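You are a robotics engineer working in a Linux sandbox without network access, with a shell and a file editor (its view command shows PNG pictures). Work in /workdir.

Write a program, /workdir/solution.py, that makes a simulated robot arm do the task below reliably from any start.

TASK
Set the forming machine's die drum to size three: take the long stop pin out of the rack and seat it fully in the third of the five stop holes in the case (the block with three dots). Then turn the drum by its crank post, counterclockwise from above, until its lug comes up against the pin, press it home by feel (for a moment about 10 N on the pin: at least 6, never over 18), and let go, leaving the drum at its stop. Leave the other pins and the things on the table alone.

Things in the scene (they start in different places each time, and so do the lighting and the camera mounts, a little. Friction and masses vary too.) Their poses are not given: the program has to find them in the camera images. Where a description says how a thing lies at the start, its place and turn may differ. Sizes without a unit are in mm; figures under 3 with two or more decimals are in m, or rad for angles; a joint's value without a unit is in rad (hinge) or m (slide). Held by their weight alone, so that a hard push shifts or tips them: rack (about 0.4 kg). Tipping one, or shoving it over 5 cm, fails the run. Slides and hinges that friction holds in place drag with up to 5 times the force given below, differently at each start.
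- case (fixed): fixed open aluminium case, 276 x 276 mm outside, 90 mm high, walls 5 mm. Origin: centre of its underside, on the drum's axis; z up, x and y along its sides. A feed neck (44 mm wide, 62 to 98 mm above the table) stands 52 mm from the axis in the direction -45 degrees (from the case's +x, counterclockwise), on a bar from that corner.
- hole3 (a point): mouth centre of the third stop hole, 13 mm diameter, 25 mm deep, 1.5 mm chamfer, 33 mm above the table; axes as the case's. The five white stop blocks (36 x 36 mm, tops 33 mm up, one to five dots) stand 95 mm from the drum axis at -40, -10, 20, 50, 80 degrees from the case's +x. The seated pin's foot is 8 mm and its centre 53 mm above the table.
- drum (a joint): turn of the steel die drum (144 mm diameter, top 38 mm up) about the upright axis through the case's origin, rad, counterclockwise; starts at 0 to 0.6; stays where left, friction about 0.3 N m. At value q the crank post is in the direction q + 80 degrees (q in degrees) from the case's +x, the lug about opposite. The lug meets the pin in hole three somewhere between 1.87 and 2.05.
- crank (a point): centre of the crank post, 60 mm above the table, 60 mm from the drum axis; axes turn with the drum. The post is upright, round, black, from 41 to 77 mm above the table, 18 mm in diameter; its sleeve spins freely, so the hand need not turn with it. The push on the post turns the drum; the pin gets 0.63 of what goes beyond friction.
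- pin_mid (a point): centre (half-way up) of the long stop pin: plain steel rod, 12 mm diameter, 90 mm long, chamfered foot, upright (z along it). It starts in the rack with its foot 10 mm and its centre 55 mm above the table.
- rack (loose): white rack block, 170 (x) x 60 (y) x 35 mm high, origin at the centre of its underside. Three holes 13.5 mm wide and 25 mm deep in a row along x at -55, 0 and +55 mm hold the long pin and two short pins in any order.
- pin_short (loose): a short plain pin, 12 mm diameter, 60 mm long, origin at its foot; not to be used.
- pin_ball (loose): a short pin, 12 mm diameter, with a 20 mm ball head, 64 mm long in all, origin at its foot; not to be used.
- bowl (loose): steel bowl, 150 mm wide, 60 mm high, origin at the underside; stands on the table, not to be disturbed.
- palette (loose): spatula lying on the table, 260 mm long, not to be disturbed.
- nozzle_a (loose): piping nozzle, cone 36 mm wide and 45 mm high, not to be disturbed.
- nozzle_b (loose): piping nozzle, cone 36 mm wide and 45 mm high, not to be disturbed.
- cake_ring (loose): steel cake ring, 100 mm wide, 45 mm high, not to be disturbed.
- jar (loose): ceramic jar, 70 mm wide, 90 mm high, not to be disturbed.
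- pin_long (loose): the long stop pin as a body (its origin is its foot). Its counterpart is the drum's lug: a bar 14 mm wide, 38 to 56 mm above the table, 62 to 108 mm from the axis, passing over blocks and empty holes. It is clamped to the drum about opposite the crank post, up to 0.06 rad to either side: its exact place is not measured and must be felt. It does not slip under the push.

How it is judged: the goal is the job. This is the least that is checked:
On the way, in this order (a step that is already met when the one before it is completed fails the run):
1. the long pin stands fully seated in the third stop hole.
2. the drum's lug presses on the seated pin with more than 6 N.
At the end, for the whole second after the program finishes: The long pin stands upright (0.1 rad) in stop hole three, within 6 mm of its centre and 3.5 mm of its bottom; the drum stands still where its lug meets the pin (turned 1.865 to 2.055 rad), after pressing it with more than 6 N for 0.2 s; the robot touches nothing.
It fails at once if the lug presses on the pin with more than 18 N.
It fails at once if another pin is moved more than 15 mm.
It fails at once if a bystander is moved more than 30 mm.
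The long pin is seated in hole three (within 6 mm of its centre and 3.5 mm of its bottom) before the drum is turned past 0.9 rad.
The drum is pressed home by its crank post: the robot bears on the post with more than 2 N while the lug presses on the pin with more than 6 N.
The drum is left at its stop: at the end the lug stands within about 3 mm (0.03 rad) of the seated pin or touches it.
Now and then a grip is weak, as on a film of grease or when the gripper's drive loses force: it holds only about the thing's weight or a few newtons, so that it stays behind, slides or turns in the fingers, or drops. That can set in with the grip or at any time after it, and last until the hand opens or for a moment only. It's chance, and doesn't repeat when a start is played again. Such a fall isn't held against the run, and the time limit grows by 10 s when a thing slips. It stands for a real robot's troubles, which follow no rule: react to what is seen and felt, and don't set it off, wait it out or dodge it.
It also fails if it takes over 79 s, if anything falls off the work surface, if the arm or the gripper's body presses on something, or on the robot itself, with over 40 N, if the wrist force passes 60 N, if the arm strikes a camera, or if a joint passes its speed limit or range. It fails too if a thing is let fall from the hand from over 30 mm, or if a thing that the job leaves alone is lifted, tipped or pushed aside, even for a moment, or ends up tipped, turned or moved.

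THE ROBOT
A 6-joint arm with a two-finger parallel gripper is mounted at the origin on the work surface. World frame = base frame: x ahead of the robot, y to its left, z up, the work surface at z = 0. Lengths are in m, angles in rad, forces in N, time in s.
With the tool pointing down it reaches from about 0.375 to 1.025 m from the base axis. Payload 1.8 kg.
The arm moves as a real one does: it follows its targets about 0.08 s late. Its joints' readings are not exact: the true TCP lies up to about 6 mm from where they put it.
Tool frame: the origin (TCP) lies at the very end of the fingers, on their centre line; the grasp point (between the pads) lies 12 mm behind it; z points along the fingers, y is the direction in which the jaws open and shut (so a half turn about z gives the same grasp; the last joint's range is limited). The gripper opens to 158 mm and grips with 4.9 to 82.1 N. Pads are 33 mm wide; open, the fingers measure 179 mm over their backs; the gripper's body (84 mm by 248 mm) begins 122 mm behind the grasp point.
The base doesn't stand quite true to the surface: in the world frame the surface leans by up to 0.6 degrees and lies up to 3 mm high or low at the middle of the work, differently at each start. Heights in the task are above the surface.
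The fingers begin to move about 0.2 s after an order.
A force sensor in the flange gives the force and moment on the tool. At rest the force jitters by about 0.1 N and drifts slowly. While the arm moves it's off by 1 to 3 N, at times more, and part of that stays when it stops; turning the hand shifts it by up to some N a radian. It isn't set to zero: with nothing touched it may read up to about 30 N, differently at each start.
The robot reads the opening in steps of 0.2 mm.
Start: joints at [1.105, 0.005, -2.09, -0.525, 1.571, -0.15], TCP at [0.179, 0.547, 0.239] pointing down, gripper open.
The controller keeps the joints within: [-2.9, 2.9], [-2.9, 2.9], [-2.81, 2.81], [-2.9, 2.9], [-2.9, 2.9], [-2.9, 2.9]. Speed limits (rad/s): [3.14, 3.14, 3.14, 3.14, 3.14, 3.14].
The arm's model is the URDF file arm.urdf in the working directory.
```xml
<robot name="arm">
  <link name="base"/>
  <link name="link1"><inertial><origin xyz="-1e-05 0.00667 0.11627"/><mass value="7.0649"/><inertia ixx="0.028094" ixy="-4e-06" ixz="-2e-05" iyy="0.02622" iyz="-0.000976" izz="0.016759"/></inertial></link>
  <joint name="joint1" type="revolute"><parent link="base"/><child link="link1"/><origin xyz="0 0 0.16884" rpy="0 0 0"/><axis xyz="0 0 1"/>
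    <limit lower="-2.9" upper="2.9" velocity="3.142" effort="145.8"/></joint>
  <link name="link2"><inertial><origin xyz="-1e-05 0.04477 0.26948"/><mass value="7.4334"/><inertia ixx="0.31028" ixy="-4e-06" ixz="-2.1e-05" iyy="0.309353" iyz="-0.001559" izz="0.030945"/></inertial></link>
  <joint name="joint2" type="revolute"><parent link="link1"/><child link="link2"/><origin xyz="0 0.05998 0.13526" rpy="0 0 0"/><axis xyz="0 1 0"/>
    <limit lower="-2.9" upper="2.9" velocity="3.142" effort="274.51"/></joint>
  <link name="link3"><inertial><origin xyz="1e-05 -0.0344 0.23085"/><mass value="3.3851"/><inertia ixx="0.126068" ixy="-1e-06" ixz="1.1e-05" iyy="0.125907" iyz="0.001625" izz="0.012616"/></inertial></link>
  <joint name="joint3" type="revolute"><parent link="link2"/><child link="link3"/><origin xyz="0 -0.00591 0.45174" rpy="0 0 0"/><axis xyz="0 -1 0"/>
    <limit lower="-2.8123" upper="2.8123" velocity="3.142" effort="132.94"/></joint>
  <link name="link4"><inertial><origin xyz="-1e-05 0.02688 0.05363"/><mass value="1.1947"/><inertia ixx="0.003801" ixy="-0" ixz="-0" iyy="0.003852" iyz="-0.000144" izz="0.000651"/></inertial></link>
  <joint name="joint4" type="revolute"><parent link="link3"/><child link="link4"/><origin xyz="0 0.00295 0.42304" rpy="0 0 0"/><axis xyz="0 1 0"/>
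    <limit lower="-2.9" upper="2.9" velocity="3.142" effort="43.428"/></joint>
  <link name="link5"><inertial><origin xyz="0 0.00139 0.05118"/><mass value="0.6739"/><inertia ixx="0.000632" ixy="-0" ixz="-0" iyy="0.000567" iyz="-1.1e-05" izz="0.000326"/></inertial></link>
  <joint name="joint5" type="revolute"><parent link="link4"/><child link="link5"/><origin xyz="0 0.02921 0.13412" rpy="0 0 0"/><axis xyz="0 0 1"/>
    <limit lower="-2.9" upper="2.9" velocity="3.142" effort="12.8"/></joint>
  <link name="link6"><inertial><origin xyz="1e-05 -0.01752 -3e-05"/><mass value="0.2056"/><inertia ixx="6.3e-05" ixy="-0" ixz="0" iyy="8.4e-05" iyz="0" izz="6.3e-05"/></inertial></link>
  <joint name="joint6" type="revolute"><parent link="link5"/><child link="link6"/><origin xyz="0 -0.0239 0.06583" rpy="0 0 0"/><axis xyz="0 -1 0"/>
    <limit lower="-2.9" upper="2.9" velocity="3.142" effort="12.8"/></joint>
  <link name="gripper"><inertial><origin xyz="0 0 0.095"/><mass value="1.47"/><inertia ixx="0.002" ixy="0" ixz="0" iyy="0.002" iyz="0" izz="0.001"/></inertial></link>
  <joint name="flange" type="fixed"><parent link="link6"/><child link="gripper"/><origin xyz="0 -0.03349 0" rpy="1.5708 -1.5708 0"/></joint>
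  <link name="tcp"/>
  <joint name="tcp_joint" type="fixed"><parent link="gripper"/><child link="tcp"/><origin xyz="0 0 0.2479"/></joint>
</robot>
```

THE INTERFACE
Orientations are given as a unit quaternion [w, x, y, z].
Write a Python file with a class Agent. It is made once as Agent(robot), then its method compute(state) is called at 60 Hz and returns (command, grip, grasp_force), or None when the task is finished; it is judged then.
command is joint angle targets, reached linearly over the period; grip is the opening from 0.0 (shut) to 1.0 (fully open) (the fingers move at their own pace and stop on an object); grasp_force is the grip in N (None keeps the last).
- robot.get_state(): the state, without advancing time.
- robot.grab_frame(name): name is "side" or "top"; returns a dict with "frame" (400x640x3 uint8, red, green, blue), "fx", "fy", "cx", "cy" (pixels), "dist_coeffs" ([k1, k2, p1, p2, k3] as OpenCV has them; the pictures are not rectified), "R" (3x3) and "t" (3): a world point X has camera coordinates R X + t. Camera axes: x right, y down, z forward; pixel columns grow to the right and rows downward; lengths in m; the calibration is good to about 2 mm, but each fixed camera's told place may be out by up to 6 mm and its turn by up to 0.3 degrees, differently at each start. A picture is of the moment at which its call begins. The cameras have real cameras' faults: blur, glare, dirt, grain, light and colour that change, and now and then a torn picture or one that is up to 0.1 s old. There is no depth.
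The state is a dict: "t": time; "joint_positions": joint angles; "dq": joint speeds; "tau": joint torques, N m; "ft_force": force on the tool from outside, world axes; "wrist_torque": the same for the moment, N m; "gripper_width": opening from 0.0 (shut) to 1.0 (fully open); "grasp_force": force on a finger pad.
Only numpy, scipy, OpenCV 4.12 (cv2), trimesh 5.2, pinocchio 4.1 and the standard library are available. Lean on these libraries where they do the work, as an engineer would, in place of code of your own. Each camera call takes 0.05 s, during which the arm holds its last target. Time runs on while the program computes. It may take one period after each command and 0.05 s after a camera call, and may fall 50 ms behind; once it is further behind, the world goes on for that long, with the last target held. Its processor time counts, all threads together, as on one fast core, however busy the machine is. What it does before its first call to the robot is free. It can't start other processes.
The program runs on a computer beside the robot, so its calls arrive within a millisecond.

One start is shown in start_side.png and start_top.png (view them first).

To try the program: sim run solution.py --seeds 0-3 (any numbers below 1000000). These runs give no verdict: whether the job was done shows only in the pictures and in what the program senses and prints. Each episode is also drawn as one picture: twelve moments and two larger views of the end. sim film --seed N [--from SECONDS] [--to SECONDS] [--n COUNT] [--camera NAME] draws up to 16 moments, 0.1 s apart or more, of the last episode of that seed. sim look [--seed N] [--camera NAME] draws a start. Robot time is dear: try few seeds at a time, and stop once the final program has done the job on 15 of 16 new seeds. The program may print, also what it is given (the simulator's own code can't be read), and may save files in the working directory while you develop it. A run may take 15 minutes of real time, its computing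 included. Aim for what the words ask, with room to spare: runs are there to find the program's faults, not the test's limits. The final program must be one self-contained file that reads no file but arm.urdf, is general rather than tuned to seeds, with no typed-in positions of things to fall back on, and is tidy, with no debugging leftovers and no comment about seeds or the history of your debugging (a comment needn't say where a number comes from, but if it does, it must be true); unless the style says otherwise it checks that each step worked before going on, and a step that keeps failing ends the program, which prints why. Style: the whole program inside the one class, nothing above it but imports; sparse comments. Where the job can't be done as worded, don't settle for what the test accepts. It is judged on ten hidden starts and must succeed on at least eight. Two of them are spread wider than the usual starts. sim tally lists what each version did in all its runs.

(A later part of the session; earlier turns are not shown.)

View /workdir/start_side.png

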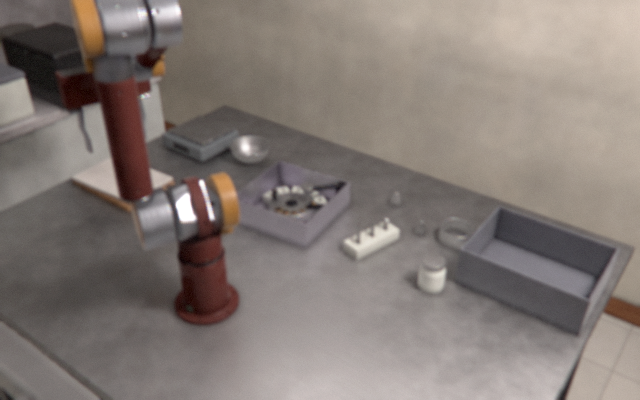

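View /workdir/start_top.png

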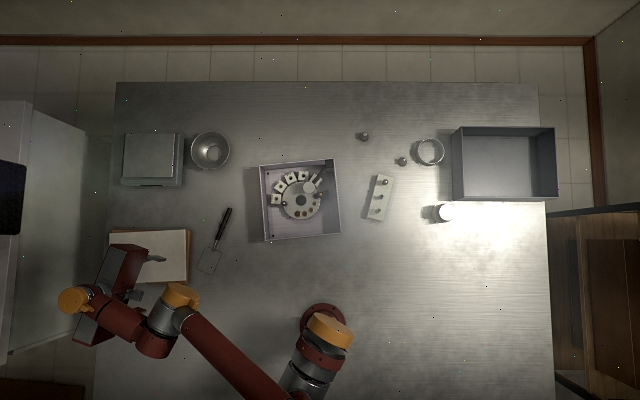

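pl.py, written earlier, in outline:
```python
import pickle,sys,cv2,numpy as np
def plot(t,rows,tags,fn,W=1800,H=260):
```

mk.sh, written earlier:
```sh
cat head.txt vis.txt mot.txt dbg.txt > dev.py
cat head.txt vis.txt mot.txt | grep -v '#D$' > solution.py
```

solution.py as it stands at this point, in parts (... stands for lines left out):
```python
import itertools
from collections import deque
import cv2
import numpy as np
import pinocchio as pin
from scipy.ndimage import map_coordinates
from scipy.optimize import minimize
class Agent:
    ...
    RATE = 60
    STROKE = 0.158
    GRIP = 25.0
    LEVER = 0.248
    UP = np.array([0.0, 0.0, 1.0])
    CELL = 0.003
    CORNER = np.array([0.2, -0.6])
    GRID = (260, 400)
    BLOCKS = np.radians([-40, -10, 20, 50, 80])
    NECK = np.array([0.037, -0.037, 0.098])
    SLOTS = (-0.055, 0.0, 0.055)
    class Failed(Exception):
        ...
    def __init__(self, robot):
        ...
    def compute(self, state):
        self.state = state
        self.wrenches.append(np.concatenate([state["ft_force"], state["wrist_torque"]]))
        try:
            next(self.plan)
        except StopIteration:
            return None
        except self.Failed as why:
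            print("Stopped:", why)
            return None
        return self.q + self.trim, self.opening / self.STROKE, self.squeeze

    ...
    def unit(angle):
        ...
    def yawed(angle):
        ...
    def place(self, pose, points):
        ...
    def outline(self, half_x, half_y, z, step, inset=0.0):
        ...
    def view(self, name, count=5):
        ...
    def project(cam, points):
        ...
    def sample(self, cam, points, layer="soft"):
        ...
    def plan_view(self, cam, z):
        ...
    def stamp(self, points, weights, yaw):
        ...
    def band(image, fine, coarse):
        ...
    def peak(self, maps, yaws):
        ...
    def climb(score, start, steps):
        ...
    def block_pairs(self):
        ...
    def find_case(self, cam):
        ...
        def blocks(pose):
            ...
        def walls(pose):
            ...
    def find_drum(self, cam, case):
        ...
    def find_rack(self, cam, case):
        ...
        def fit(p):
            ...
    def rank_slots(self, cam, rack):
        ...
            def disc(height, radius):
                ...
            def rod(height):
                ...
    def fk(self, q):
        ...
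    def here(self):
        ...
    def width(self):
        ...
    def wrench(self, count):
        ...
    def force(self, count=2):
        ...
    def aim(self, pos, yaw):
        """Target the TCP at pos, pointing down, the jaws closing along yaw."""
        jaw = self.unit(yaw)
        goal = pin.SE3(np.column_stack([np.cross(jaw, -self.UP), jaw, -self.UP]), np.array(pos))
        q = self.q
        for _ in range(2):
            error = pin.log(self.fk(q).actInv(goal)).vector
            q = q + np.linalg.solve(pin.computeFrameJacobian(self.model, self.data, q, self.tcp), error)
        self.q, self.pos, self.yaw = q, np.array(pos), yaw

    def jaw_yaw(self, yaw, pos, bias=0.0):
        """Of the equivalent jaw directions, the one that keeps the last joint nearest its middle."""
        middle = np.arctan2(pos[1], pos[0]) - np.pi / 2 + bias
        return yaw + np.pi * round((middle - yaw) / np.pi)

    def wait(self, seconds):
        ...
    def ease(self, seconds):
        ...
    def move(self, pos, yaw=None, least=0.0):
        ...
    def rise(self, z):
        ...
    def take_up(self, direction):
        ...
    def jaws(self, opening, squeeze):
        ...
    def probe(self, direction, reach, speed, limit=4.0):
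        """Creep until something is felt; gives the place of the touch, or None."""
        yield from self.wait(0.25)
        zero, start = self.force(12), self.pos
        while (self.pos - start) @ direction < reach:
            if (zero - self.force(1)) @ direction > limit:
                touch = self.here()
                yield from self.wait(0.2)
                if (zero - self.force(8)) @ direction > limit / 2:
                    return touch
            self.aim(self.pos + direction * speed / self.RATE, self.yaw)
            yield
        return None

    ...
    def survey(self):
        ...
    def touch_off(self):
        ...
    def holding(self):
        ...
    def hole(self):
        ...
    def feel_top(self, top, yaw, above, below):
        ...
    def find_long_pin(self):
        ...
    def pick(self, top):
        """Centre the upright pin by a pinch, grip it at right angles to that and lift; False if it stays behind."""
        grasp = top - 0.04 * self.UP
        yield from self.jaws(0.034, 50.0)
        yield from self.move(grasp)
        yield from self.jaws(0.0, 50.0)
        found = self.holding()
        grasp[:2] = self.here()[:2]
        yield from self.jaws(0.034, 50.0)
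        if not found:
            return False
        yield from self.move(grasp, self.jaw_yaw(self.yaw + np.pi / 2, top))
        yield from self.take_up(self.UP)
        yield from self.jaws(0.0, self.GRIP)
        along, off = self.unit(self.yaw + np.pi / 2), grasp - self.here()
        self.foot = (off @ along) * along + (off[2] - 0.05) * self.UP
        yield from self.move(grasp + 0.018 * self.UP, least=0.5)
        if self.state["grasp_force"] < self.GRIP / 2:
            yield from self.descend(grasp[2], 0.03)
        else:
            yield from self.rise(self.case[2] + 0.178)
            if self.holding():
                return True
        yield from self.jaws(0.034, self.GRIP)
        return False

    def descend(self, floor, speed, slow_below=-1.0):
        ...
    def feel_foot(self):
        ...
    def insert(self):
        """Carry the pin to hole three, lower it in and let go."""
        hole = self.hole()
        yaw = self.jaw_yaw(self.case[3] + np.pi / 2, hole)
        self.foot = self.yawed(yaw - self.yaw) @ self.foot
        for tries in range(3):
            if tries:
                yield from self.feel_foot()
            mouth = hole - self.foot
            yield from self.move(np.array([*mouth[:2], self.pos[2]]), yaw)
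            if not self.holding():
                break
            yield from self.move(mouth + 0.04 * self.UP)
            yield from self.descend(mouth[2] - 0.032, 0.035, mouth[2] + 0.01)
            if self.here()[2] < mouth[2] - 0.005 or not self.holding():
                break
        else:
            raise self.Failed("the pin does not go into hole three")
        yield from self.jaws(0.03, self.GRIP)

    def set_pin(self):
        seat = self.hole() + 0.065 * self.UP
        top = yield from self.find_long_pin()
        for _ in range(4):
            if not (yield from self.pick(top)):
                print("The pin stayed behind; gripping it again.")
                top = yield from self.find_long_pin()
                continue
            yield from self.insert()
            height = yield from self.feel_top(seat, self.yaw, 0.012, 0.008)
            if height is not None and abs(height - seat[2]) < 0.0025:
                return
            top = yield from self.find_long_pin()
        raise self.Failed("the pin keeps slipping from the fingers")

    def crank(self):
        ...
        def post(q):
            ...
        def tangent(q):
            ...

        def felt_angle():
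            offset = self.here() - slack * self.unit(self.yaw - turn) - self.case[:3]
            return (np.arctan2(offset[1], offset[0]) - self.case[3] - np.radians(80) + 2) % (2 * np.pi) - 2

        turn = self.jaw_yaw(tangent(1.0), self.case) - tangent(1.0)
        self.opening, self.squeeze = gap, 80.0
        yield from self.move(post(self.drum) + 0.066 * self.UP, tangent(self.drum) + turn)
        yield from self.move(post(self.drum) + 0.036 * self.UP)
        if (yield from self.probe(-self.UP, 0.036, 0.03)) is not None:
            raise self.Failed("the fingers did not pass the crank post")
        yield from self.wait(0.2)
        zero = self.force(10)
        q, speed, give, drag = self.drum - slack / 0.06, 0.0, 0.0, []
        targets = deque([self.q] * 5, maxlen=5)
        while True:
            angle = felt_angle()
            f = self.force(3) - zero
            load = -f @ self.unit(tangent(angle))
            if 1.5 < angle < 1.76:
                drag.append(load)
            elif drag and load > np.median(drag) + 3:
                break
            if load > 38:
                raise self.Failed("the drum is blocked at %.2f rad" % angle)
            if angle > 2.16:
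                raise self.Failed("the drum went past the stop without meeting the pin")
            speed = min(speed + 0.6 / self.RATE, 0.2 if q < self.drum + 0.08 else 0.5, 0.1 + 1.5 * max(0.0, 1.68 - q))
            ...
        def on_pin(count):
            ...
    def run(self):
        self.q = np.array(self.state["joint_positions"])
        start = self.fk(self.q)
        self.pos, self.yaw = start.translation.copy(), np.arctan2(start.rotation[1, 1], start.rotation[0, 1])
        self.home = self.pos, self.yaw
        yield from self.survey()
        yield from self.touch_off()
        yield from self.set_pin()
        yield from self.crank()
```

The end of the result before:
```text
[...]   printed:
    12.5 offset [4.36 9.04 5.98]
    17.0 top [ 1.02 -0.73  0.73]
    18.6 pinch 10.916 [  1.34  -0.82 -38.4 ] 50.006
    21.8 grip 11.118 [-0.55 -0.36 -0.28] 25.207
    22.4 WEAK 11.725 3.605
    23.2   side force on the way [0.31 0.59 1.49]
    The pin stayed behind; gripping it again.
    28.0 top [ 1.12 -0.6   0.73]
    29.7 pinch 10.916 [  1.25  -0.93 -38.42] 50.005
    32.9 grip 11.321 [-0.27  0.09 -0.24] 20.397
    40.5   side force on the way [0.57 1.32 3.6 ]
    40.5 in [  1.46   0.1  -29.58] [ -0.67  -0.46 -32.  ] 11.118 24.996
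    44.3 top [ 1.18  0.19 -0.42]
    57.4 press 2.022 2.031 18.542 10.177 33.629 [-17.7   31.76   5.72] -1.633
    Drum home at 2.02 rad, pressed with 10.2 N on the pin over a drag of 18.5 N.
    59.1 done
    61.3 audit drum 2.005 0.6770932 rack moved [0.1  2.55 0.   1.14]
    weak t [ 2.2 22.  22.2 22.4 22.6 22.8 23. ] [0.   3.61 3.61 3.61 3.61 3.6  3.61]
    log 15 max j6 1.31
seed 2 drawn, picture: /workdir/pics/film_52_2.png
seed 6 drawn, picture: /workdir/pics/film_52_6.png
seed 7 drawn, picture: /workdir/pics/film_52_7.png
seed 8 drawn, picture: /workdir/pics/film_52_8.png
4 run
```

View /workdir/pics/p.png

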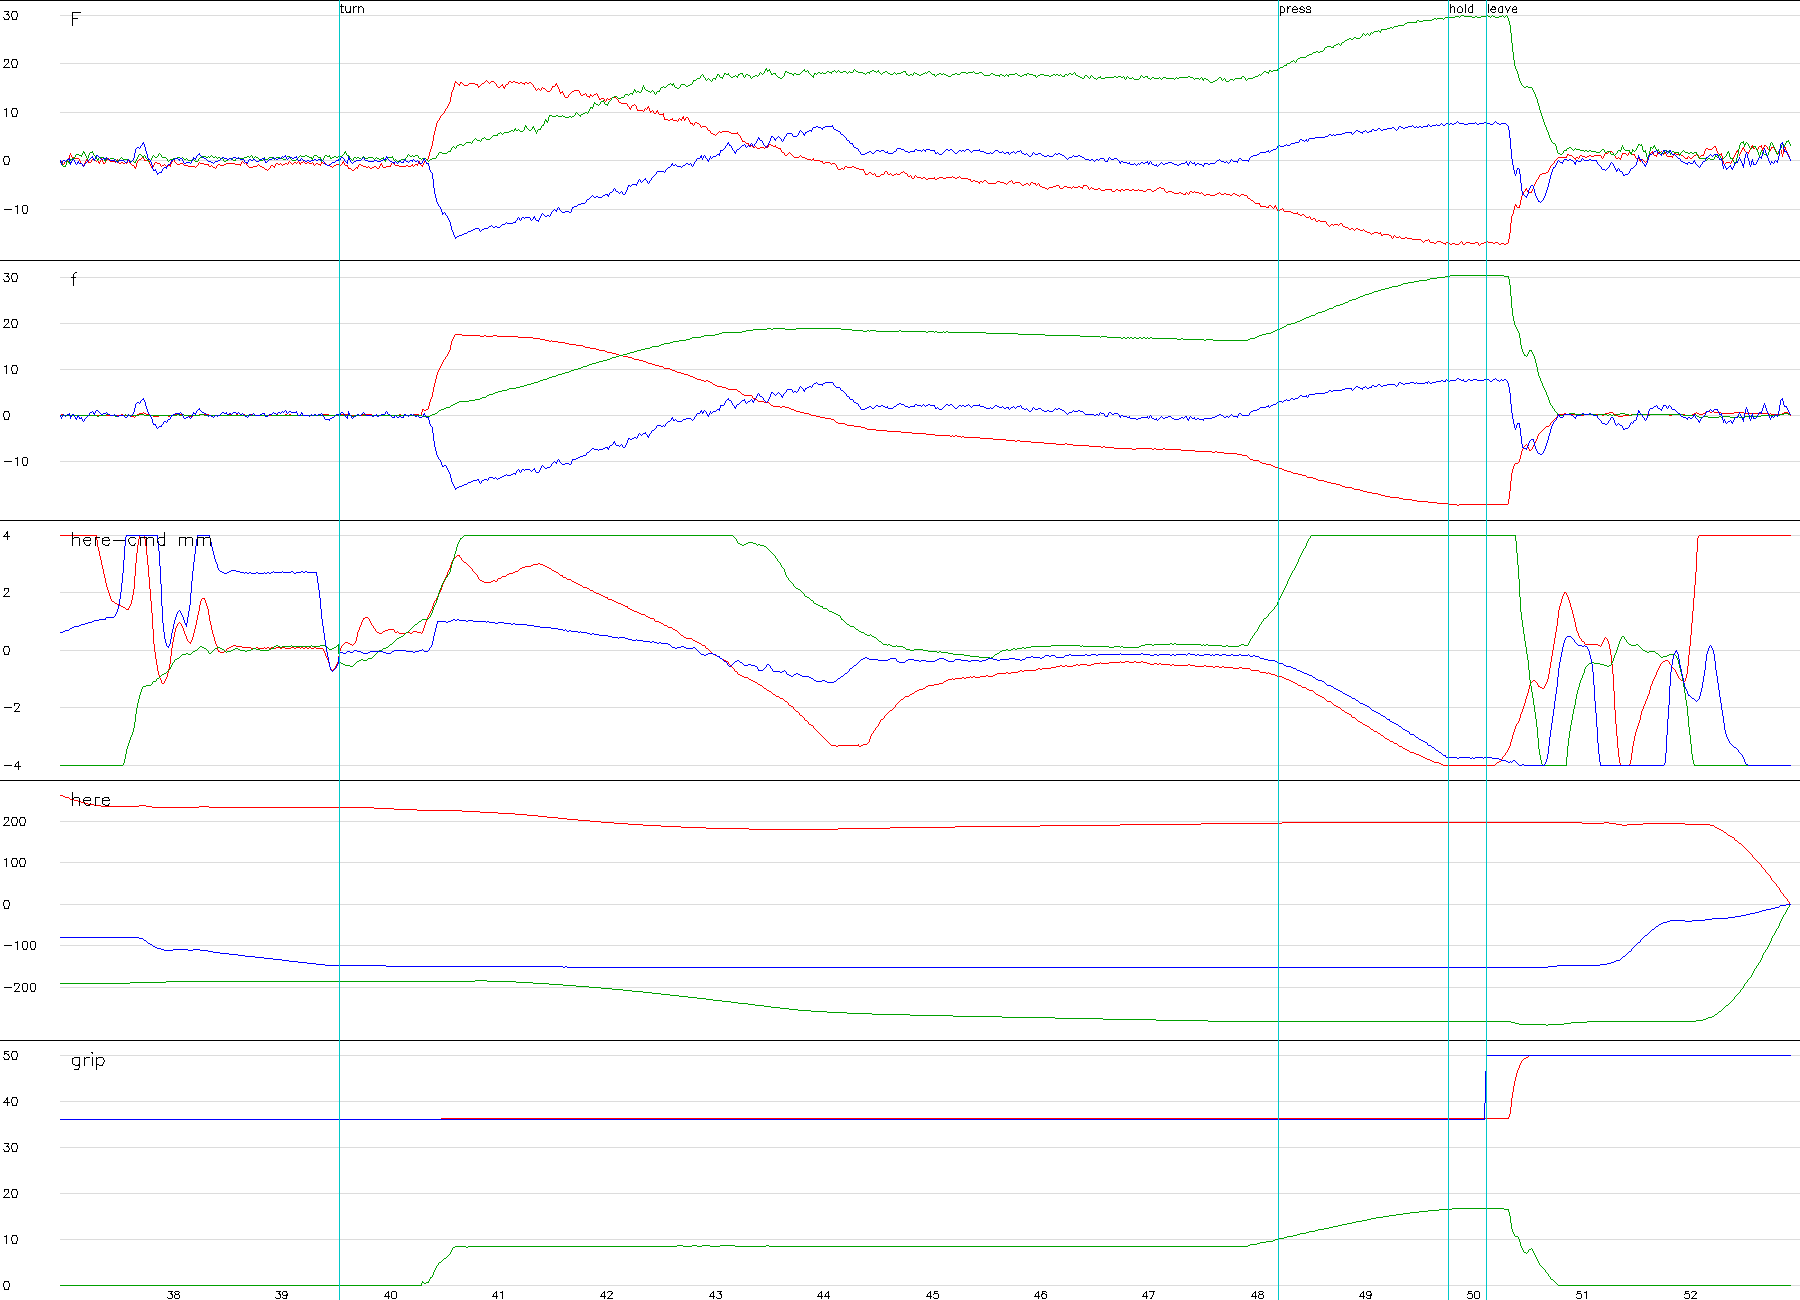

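```bash
cd /workdir; python pl.py 15 16 45; python - <<'E'
from pl import *
np.set_printoptions(precision=2,suppress=True,linewidth=200)
for k,a,b,stp in((15,21.5,22.5,3),(15,32.5,33.6,2),(15,39.6,40.8,3)):
  D=load(k)
  i0=np.searchsorted(D['t'],a)
  for i in range(i0,np.searchsorted(D['t'],b),stp):
    print('%.2f'%D['t'][i],(D['here'][i]-D['pos'][i0])*1e3,D['f'][i]-D['f'][i0],'%.1f %.1f'%(D['grasp_force'][i],D['gripper_width'][i]*158))
E
```

View /workdir/pics/p.png

```text
21.50 [-0.64  0.2  -0.87] [0. 0. 0.] 0.0 34.0
21.55 [-0.5   0.18 -0.67] [ 0.01 -0.06  0.18] 0.0 33.0
21.60 [-0.36  0.09 -0.47] [ 0.07 -0.03  0.01] 0.0 23.9
21.65 [-0.46 -0.61 -0.21] [ 4.19 -5.35 -6.17] 26.3 11.5
21.70 [-0.16 -0.35 -0.16] [ 0.66  0.39 -0.18] 24.7 11.3
21.75 [-0.28  0.14 -0.3 ] [ 0.04  0.18 -0.14] 24.7 11.3
21.80 [-0.55 -0.25 -0.3 ] [-0.31 -0.32 -0.07] 24.7 11.3
21.85 [-0.55 -0.42 -0.23] [-0.07 -0.46 -0.04] 13.9 11.3
21.90 [-0.32 -0.   -0.19] [ 0.15 -0.04  0.33] 4.4 11.7
21.95 [-0.47 -0.14 -0.08] [ 0.09 -0.12  0.2 ] 3.7 11.7
22.00 [-0.84 -0.07  0.34] [-0.02 -0.24 -0.5 ] 3.6 11.7
22.05 [-0.93  0.12  1.76] [ 0.03 -0.28 -1.11] 3.6 11.7
22.10 [-0.81 -0.03  4.31] [-0.05 -0.14 -0.59] 3.6 11.7
22.15 [-0.48 -0.1   7.64] [-0.05  0.01 -0.15] 3.6 11.7
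22.20 [-0.08 -0.21 11.28] [-0.01  0.17  0.37] 3.6 11.7
22.25 [ 0.28 -0.56 14.66] [0.01 0.11 0.71] 3.6 11.7
22.30 [ 0.59 -0.73 17.26] [0.04 0.09 0.76] 3.6 11.7
22.35 [ 0.72 -0.76 18.73] [0.01 0.21 0.55] 3.6 11.7
22.40 [ 0.49 -0.71 19.02] [-0.08  0.19  0.57] 3.6 11.7
22.45 [ 0.18 -0.57 18.73] [-0.06 -0.11  0.29] 3.6 11.7
32.50 [-0.4   0.32 -0.88] [0. 0. 0.] 0.0 34.0
32.53 [-0.53  0.37 -0.9 ] [ 0.04 -0.07 -0.45] 0.0 34.0
32.57 [-0.5   0.41 -0.82] [-0.01 -0.01 -0.26] 0.0 34.0
32.60 [-0.38  0.37 -0.66] [0.04 0.01 0.09] 0.0 33.0
32.63 [-0.29  0.3  -0.51] [ 0.08 -0.02 -0.14] 0.0 27.5
32.67 [-0.22  0.2  -0.39] [ 0.08 -0.04  0.3 ] 0.0 19.8
32.70 [-0.19  0.08 -0.29] [ 0.23 -0.36 -0.06] 19.1 11.3
32.73 [-0.18  0.09 -0.26] [ 0.13 -0.08  0.24] 25.0 11.3
32.77 [-0.24  0.14 -0.31] [ 0.17 -0.2  -0.59] 25.0 11.3
32.80 [-0.25  0.11 -0.28] [ 0.17 -0.14 -0.61] 25.0 11.3
32.83 [-0.28  0.13 -0.29] [ 0.19 -0.05 -0.41] 25.0 11.3
32.87 [-0.28  0.12 -0.29] [ 0.1  -0.16 -0.57] 22.7 11.3
32.90 [-0.27  0.1  -0.26] [ 0.19 -0.17 -0.61] 19.3 11.3
32.93 [-0.29  0.12 -0.27] [ 0.21 -0.15 -0.82] 18.6 11.3
32.97 [-0.29  0.1  -0.22] [ 0.23 -0.21 -0.92] 18.4 11.3
33.00 [-0.4   0.14 -0.19] [ 0.28 -0.36 -1.33] 18.4 11.3
33.03 [-0.6   0.16  0.05] [ 0.2  -0.49 -1.31] 18.4 11.3
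33.07 [-0.83  0.2   0.61] [ 0.13 -0.67 -1.7 ] 18.4 11.3
33.10 [-0.97  0.26  1.63] [ 0.16 -0.75 -1.93] 18.4 11.3
33.13 [-0.96  0.26  3.19] [ 0.14 -0.7  -1.27] 18.4 11.3
33.17 [-0.82  0.23  5.17] [-0.01 -0.5  -1.57] 18.4 11.3
33.20 [-0.58  0.14  7.5 ] [-0.1  -0.36 -0.73] 18.4 11.3
33.23 [-0.31  0.09  9.91] [-0.08 -0.16 -0.93] 18.4 11.3
33.27 [-0.03 -0.09 12.33] [-0.09 -0.11 -1.3 ] 18.4 11.3
33.30 [ 0.27 -0.26 14.55] [-0.09 -0.14 -0.55] 18.4 11.3
33.33 [ 0.51 -0.45 16.45] [-0.05 -0.18 -0.43] 18.4 11.3
33.37 [ 0.7  -0.53 17.83] [-0.02 -0.08 -0.01] 18.4 11.3
33.40 [ 0.73 -0.56 18.67] [-0.1  -0.11 -0.12] 18.4 11.3
33.43 [ 0.67 -0.5  18.99] [ 0.07 -0.11 -0.08] 18.4 11.3
33.47 [ 0.45 -0.35 18.89] [ 0.13 -0.05 -0.39] 18.4 11.3
33.50 [ 0.04 -0.1  18.56] [ 0.19 -0.12 -1.29] 18.4 11.3
33.53 [-0.58  0.22 18.35] [ 0.32 -0.45 -1.38] 18.4 11.3
33.57 [-1.38  0.41 18.68] [ 0.14 -1.06 -2.07] 18.4 11.3
39.60 [0.03 0.11 1.36] [0. 0. 0.] 18.4 11.3
39.65 [0.02 0.11 0.63] [ 0.1  -0.05 -0.23] 18.4 11.3
39.70 [ 0.01  0.11 -0.14] [ 0.04 -0.01  0.24] 18.4 11.3
39.75 [ 0.04  0.1  -0.86] [ 0.05 -0.07 -0.29] 18.4 11.3
39.80 [ 0.03  0.1  -1.61] [ 0.02 -0.12 -0.02] 18.4 11.3
39.85 [ 0.02  0.08 -2.34] [ 0.07 -0.09 -0.17] 18.4 11.3
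39.90 [ 0.24  0.13 -2.89] [-0.03 -0.14  1.46] 18.4 11.3
39.95 [ 0.8   0.19 -3.  ] [-0.27 -0.15  2.21] 18.4 11.3
40.00 [ 1.12  0.23 -3.35] [-0.1   0.02  2.69] 18.4 11.3
40.05 [ 1.12  0.24 -3.99] [0.11 0.03 2.78] 18.4 11.3
40.10 [ 0.89  0.19 -4.82] [ 0.27 -0.03  2.22] 18.4 11.3
40.15 [ 0.71  0.19 -5.59] [ 0.22 -0.05  2.88] 18.4 11.3
40.20 [ 0.57  0.16 -6.32] [ 0.28 -0.16  2.63] 18.4 11.3
40.25 [ 0.7   0.15 -6.77] [-0.63 -0.19  6.1 ] 25.0 11.1
40.30 [ 1.02  0.17 -6.8 ] [-2.32 -0.41  8.01] 25.0 11.1
40.35 [ 1.32  0.16 -6.82] [-3.66 -0.54  9.56] 25.0 11.1
40.40 [ 1.45  0.13 -6.84] [-4.53 -0.49 10.59] 25.0 11.1
40.45 [ 1.49  0.14 -6.84] [-4.5  -0.68 10.82] 25.0 11.1
40.50 [ 1.47  0.14 -6.84] [-4.41 -0.75 11.07] 25.0 11.1
40.55 [ 1.46  0.13 -6.84] [-4.24 -0.6  11.36] 25.0 11.1
40.60 [ 1.45  0.13 -6.83] [-4.22 -0.63 11.46] 25.0 11.1
40.65 [ 1.43  0.16 -6.85] [-4.21 -0.67 11.86] 25.0 11.1
40.70 [ 1.45  0.11 -6.85] [-4.29 -0.53 11.51] 25.0 11.1
40.75 [ 1.05  0.82 -7.43] [0.28 1.36 2.11] 0.0 14.6
```

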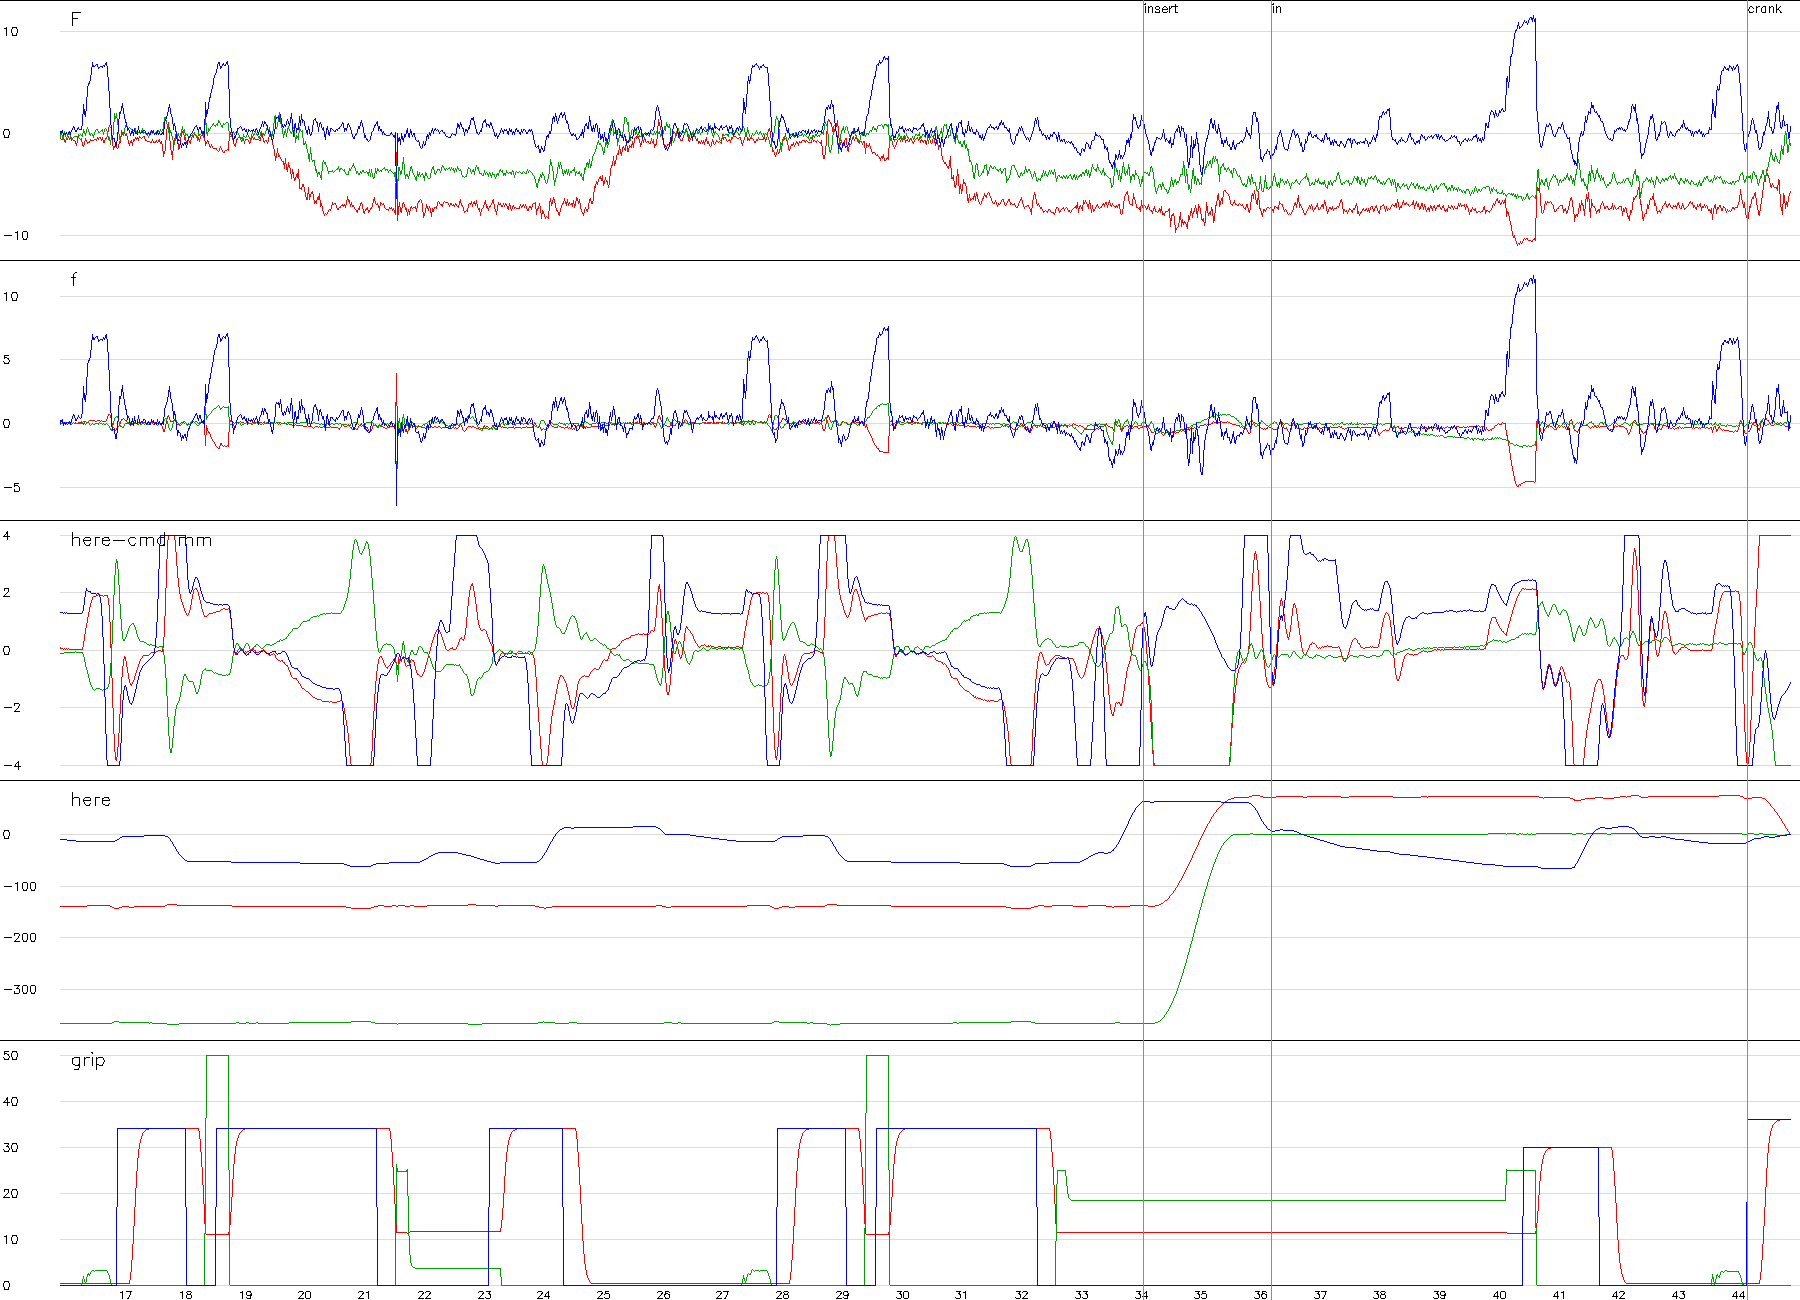

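```bash
cd /workdir; python - <<'E'
s=open('mot.txt').read()
def rep(a,b):
    global s
    assert s.count(a)==1,a
    s=s.replace(a,b)
rep('''        goal = pin.SE3(np.column_stack([np.cross(jaw, -self.UP), jaw, -self.UP]), np.array(pos))
''','''        # Close to the base the hand leans a little, to keep the elbow inside its range.
        reach = np.hypot(*pos[:2])
        lean = pin.exp3(np.cross(self.UP, pos) / reach * max(0.0, 0.385 - reach) / 0.28)
        goal = pin.SE3(lean @ np.column_stack([np.cross(jaw, -self.UP), jaw, -self.UP]), np.array(pos))
''')
rep('''    def jaw_yaw(self, yaw, pos, bias=0.0):''','''    def jaw_yaw(self, yaw, pos):''')
rep("np.arctan2(pos[1], pos[0]) - np.pi / 2 + bias","np.arctan2(pos[1], pos[0]) - np.arcsin(0.086 / np.hypot(*pos[:2])) - np.pi / 2")
rep("> limit / 2","> 0.7 * limit")
rep('''lift; False if it stays behind."""''','''lift: "held", "weak" or "lost"."""''')
rep('''        yield from self.move(grasp)
''','''        yield from self.move(grasp, least=0.6)
        yield from self.wait(0.15)
''')
rep('''        if not found:
            return False''','''        if not found:
            return "lost"''')
rep('''            yield from self.descend(grasp[2], 0.03)
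        else:
            yield from self.rise(self.case[2] + 0.178)
            if self.holding():
                return True
        yield from self.jaws(0.034, self.GRIP)
        return False
''','''            yield from self.descend(grasp[2], 0.03)
            return "weak"
        yield from self.rise(self.case[2] + 0.178)
        return "held" if self.holding() else "lost"
''')
rep('''and let go."""''','''and let go; True if it went to the full depth."""''')
rep('''            if not self.holding():
                break
            yield from self.move(mouth''','''            if not self.holding():
                break
            yield from self.move(mouth''')
rep('''            if tries:
''','''            if tries:
                print("The pin met the block; feeling where its foot is.")
''')
rep('''        yield from self.jaws(0.03, self.GRIP)

''','''        deep = self.holding() and self.here()[2] < mouth[2] - 0.021
        yield from self.jaws(0.03, self.GRIP)
        return deep

''')
a=s.index('        for _ in range(4):\n            if not (yield from self.pick'); b=s.index('    def crank')
s=s[:a]+'''        for _ in range(5):
            grip = yield from self.pick(top)
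            if grip == "weak":
                print("The grip is weak; gripping again.")
                continue
            if grip == "held":
                self.tag = "insert" #D
                deep = yield from self.insert()
                height = yield from self.feel_top(seat, self.yaw, 0.012 if deep else 0.032, 0.008)
                if height is not None:
                    if abs(height - seat[2]) < 0.0025:
                        return
                    print("The pin stands high; taking it again.")
                    top = np.array([*seat[:2], height])
                    continue
            print("The pin left the fingers; feeling for it in the rack.")
            top = yield from self.find_long_pin()
        raise self.Failed("the pin could not be seated in five tries")

'''+s[b:]
rep('''        yield from self.move(post(self.drum) + 0.066 * self.UP, tangent(self.drum) + turn)
        yield from self.move(post(self.drum) + 0.036 * self.UP)
        if (yield from self.probe(-self.UP, 0.036, 0.03)) is not None:
            raise''','''        # A finger that lands on the post puts the post about 0.38 rad from where it was seen.
        for first in (self.drum, self.drum + np.copysign(0.38, 0.3 - self.drum)):
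            yield from self.move(post(first) + 0.066 * self.UP, tangent(first) + turn)
            yield from self.move(post(first) + 0.036 * self.UP)
            if (yield from self.probe(-self.UP, 0.036, 0.03)) is None:
                break
            yield from self.rise(self.case[2] + 0.118)
        else:
            raise''')
rep("q, speed, give, drag = self.drum - slack / 0.06, 0.0, 0.0, []","q, speed, drag = first - slack / 0.06, 0.0, []")
rep("q < self.drum + 0.08","q < first + 0.08")
rep("        self.home = self.pos, self.yaw\n","        self.home = self.pos, self.yaw #D\n")
open('mot.txt','w').write(s)
h=open('head.txt').read()
h=h.replace("return self.q + self.trim, self","return np.clip(self.q + self.trim, -2.78, 2.78), self")
open('head.txt','w').write(h)
d=open('dbg.txt').read()
d=d.replace("    s.note('audit drum'","""    g = np.mgrid[.15:-.15:-.0007, .15:-.15:-.0007]; u, v = s.project(cam, s.place(case, np.dstack([g[0], g[1], 0 * g[0] + .056])))
    im = cv2.remap(np.exp(cam['rgb']), u.astype('f'), v.astype('f'), cv2.INTER_CUBIC)[..., ::-1]
    cv2.imwrite('pics/end_%03d.png' % round(case[0] * 1e3), cv2.normalize(im, None, 0, 255, cv2.NORM_MINMAX))
    s.note('audit drum'""").replace("max(abs(l['q'][5]) for l in s.log).round(2)","np.abs([l['joint_positions'] for l in s.log]).max(0)")
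open('dbg.txt','w').write(d)
E
sh mk.sh; (cat dev.py; echo "Agent.miss=np.array([-.005,.003,0])") > miss.py;  sim run dev.py --seeds 12,35,10; sim run miss.py --seeds 9; python -c "
import cv2,glob,numpy as np
cv2.imwrite('pics/e.png',np.hstack([cv2.imread(f) for f in glob.glob('pics/end_*')]))"
```

View /workdir/pics/e.png

```text
seed 12: ran (51.71 s, 1.56 s of it while the program computed)
  peaks (forces smoothed over 0.04 s; joint_speed as a share of its limit): {'wrist_N': 31.86, 'joint_speed': 0.7}
  printed:
    [ WARN:0@39.248] global loadsave.cpp:1063 imwrite_ Unsupported depth image for selected encoder is fallbacked to CV_8U.
    11.7 offset [ 4.49 -1.72 13.81]
    16.0 top [ 0.49 -1.27  1.48]
    17.9 pinch 10.916 [  0.6   -0.48 -39.16] 49.998
    21.1 grip 11.321 [-0.31 -0.03 -0.28] 24.932
    28.3   side force on the way [0.77 1.65 1.84]
    28.3 in [  1.69  -0.62 -25.78] [ -0.97  -0.35 -27.35] 11.321 24.93
    31.9 top [ 0.16 -0.26 -0.16]
    46.0 press 2.03 2.039 8.63 10.23 24.842 [-2.83 25.71  3.01] -1.857
    Drum home at 2.03 rad, pressed with 10.2 N on the pin over a drag of 8.6 N.
    47.7 done
    49.8 audit drum 1.995 0.7321413 rack moved [-0.46  0.63  0.    0.44]
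    weak t [2.2] [0.]
    log 16 max j6 [1.11 0.44 2.73 1.21 1.6  1.94]
seed 35: ran (52.18 s, 1.52 s of it while the program computed)
  peaks (forces smoothed over 0.04 s; joint_speed as a share of its limit): {'wrist_N': 32.54, 'joint_speed': 0.68}
  printed:
    [ WARN:0@44.694] global loadsave.cpp:1063 imwrite_ Unsupported depth image for selected encoder is fallbacked to CV_8U.
    11.7 offset [5.03 2.74 0.73]
    16.5 top [ 0.23 -0.12 -2.21]
    18.3 pinch 10.916 [ -0.01  -1.31 -39.26] 49.772
    21.5 grip 11.321 [-0.41  0.1  -0.44] 24.846
    29.0   side force on the way [1.64 0.98 1.8 ]
    29.0 in [  2.21   0.75 -24.99] [ -0.14   0.24 -27.14] 11.321 24.848
    32.7 top [1.2  0.33 0.17]
    46.6 press 2.027 2.035 16.144 10.221 31.395 [-25.07  23.2   10.22] -2.396
    Drum home at 2.03 rad, pressed with 10.2 N on the pin over a drag of 16.1 N.
    48.4 done
    50.3 audit drum 2.04 0.6040777 rack moved [-0.01  1.69  0.   -1.62]
    weak t [2.2] [0.]
    log 17 max j6 [1.1  0.44 2.54 1.16 1.59 1.56]
seed 10: ran (58.6 s, 1.55 s of it while the program computed)
  peaks (forces smoothed over 0.04 s; joint_speed as a share of its limit): {'wrist_N': 29.31, 'joint_speed': 0.72}
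  printed:
    [ WARN:0@53.067] global loadsave.cpp:1063 imwrite_ Unsupported depth image for selected encoder is fallbacked to CV_8U.
    11.8 offset [ 4.73 -0.5   7.91]
    16.4 top [ 0.88 -1.05  0.28]
    18.2 pinch 10.916 [ -0.03  -0.72 -39.54] 49.823
    21.4 grip 11.321 [-0.07  0.12 -0.14] 24.744
    22.0 WEAK 11.523 10.744
    22.8   side force on the way [0.43 1.71 1.21]
    The grip is weak; gripping again.
    24.7 pinch 10.916 [ -0.41  -0.43 -40.56] 49.973
    27.9 grip 11.321 [ 0.07  0.73 -0.3 ] 24.894
    35.2   side force on the way [1.05 0.15 1.81]
    35.2 in [  0.67   0.02 -25.71] [ -1.47  -0.02 -27.85] 11.321 24.864
    38.9 top [ 1.04  0.28 -0.57]
    52.8 press 2.044 2.056 13.313 10.194 29.329 [ 3.11 29.88 -0.2 ] -3.178
    Drum home at 2.04 rad, pressed with 10.2 N on the pin over a drag of 13.3 N.
    54.5 done
    56.6 audit drum 2.035 0.45461917 rack moved [-0.45  3.03  0.    0.13]
    weak t [2.1] [0.]
    log 18 max j6 [1.11 0.58 2.45 1.1  1.6  2.06]
seed 10 drawn, picture: /workdir/pics/film_55_10.png
seed 12 drawn, picture: /workdir/pics/film_55_12.png
seed 35 drawn, picture: /workdir/pics/film_55_35.png
3 run
seed 9: ran (62.65 s, 1.48 s of it while the program computed)
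  peaks (forces smoothed over 0.04 s; joint_speed as a share of its limit): {'wrist_N': 34.06, 'joint_speed': 0.69}
  printed:
    [ WARN:0@57.782] global loadsave.cpp:1063 imwrite_ Unsupported depth image for selected encoder is fallbacked to CV_8U.
    11.5 offset [-2.94 -0.43  6.05]
    15.8 top [ 0.95 -1.04  1.34]
    17.7 pinch 10.916 [  0.18  -0.58 -39.49] 50.012
    20.9 grip 11.321 [-0.26  0.05 -0.25] 24.834
    26.4   side force on the way [0.41 0.24 1.89]
    26.4 in [ 2.79  0.   -0.87] [-0.39  0.04 -3.94] 11.321 24.852
    The pin met the block; feeling where its foot is.
    34.7 foot [ -0.47  -0.83 -50.17]
    39.6   side force on the way [1.34 2.54 1.32]
    39.6 in [  0.66  -0.78 -26.39] [ -1.73  -1.64 -28.32] 11.321 24.856
    43.3 top [ 1.26 -0.28 -0.79]
    56.9 press 2.048 2.058 18.696 10.301 33.374 [-12.84  34.05   7.66] -1.849
    Drum home at 2.05 rad, pressed with 10.3 N on the pin over a drag of 18.7 N.
    58.6 done
    60.7 audit drum 2.015 0.6823462 rack moved [-0.8   1.63  0.    0.14]
    weak t [2.1] [0.]
    log 19 max j6 [1.1  0.4  2.57 1.18 1.6  1.5 ]
seed 9 drawn, picture: /workdir/pics/film_56_9.png
1 run
```

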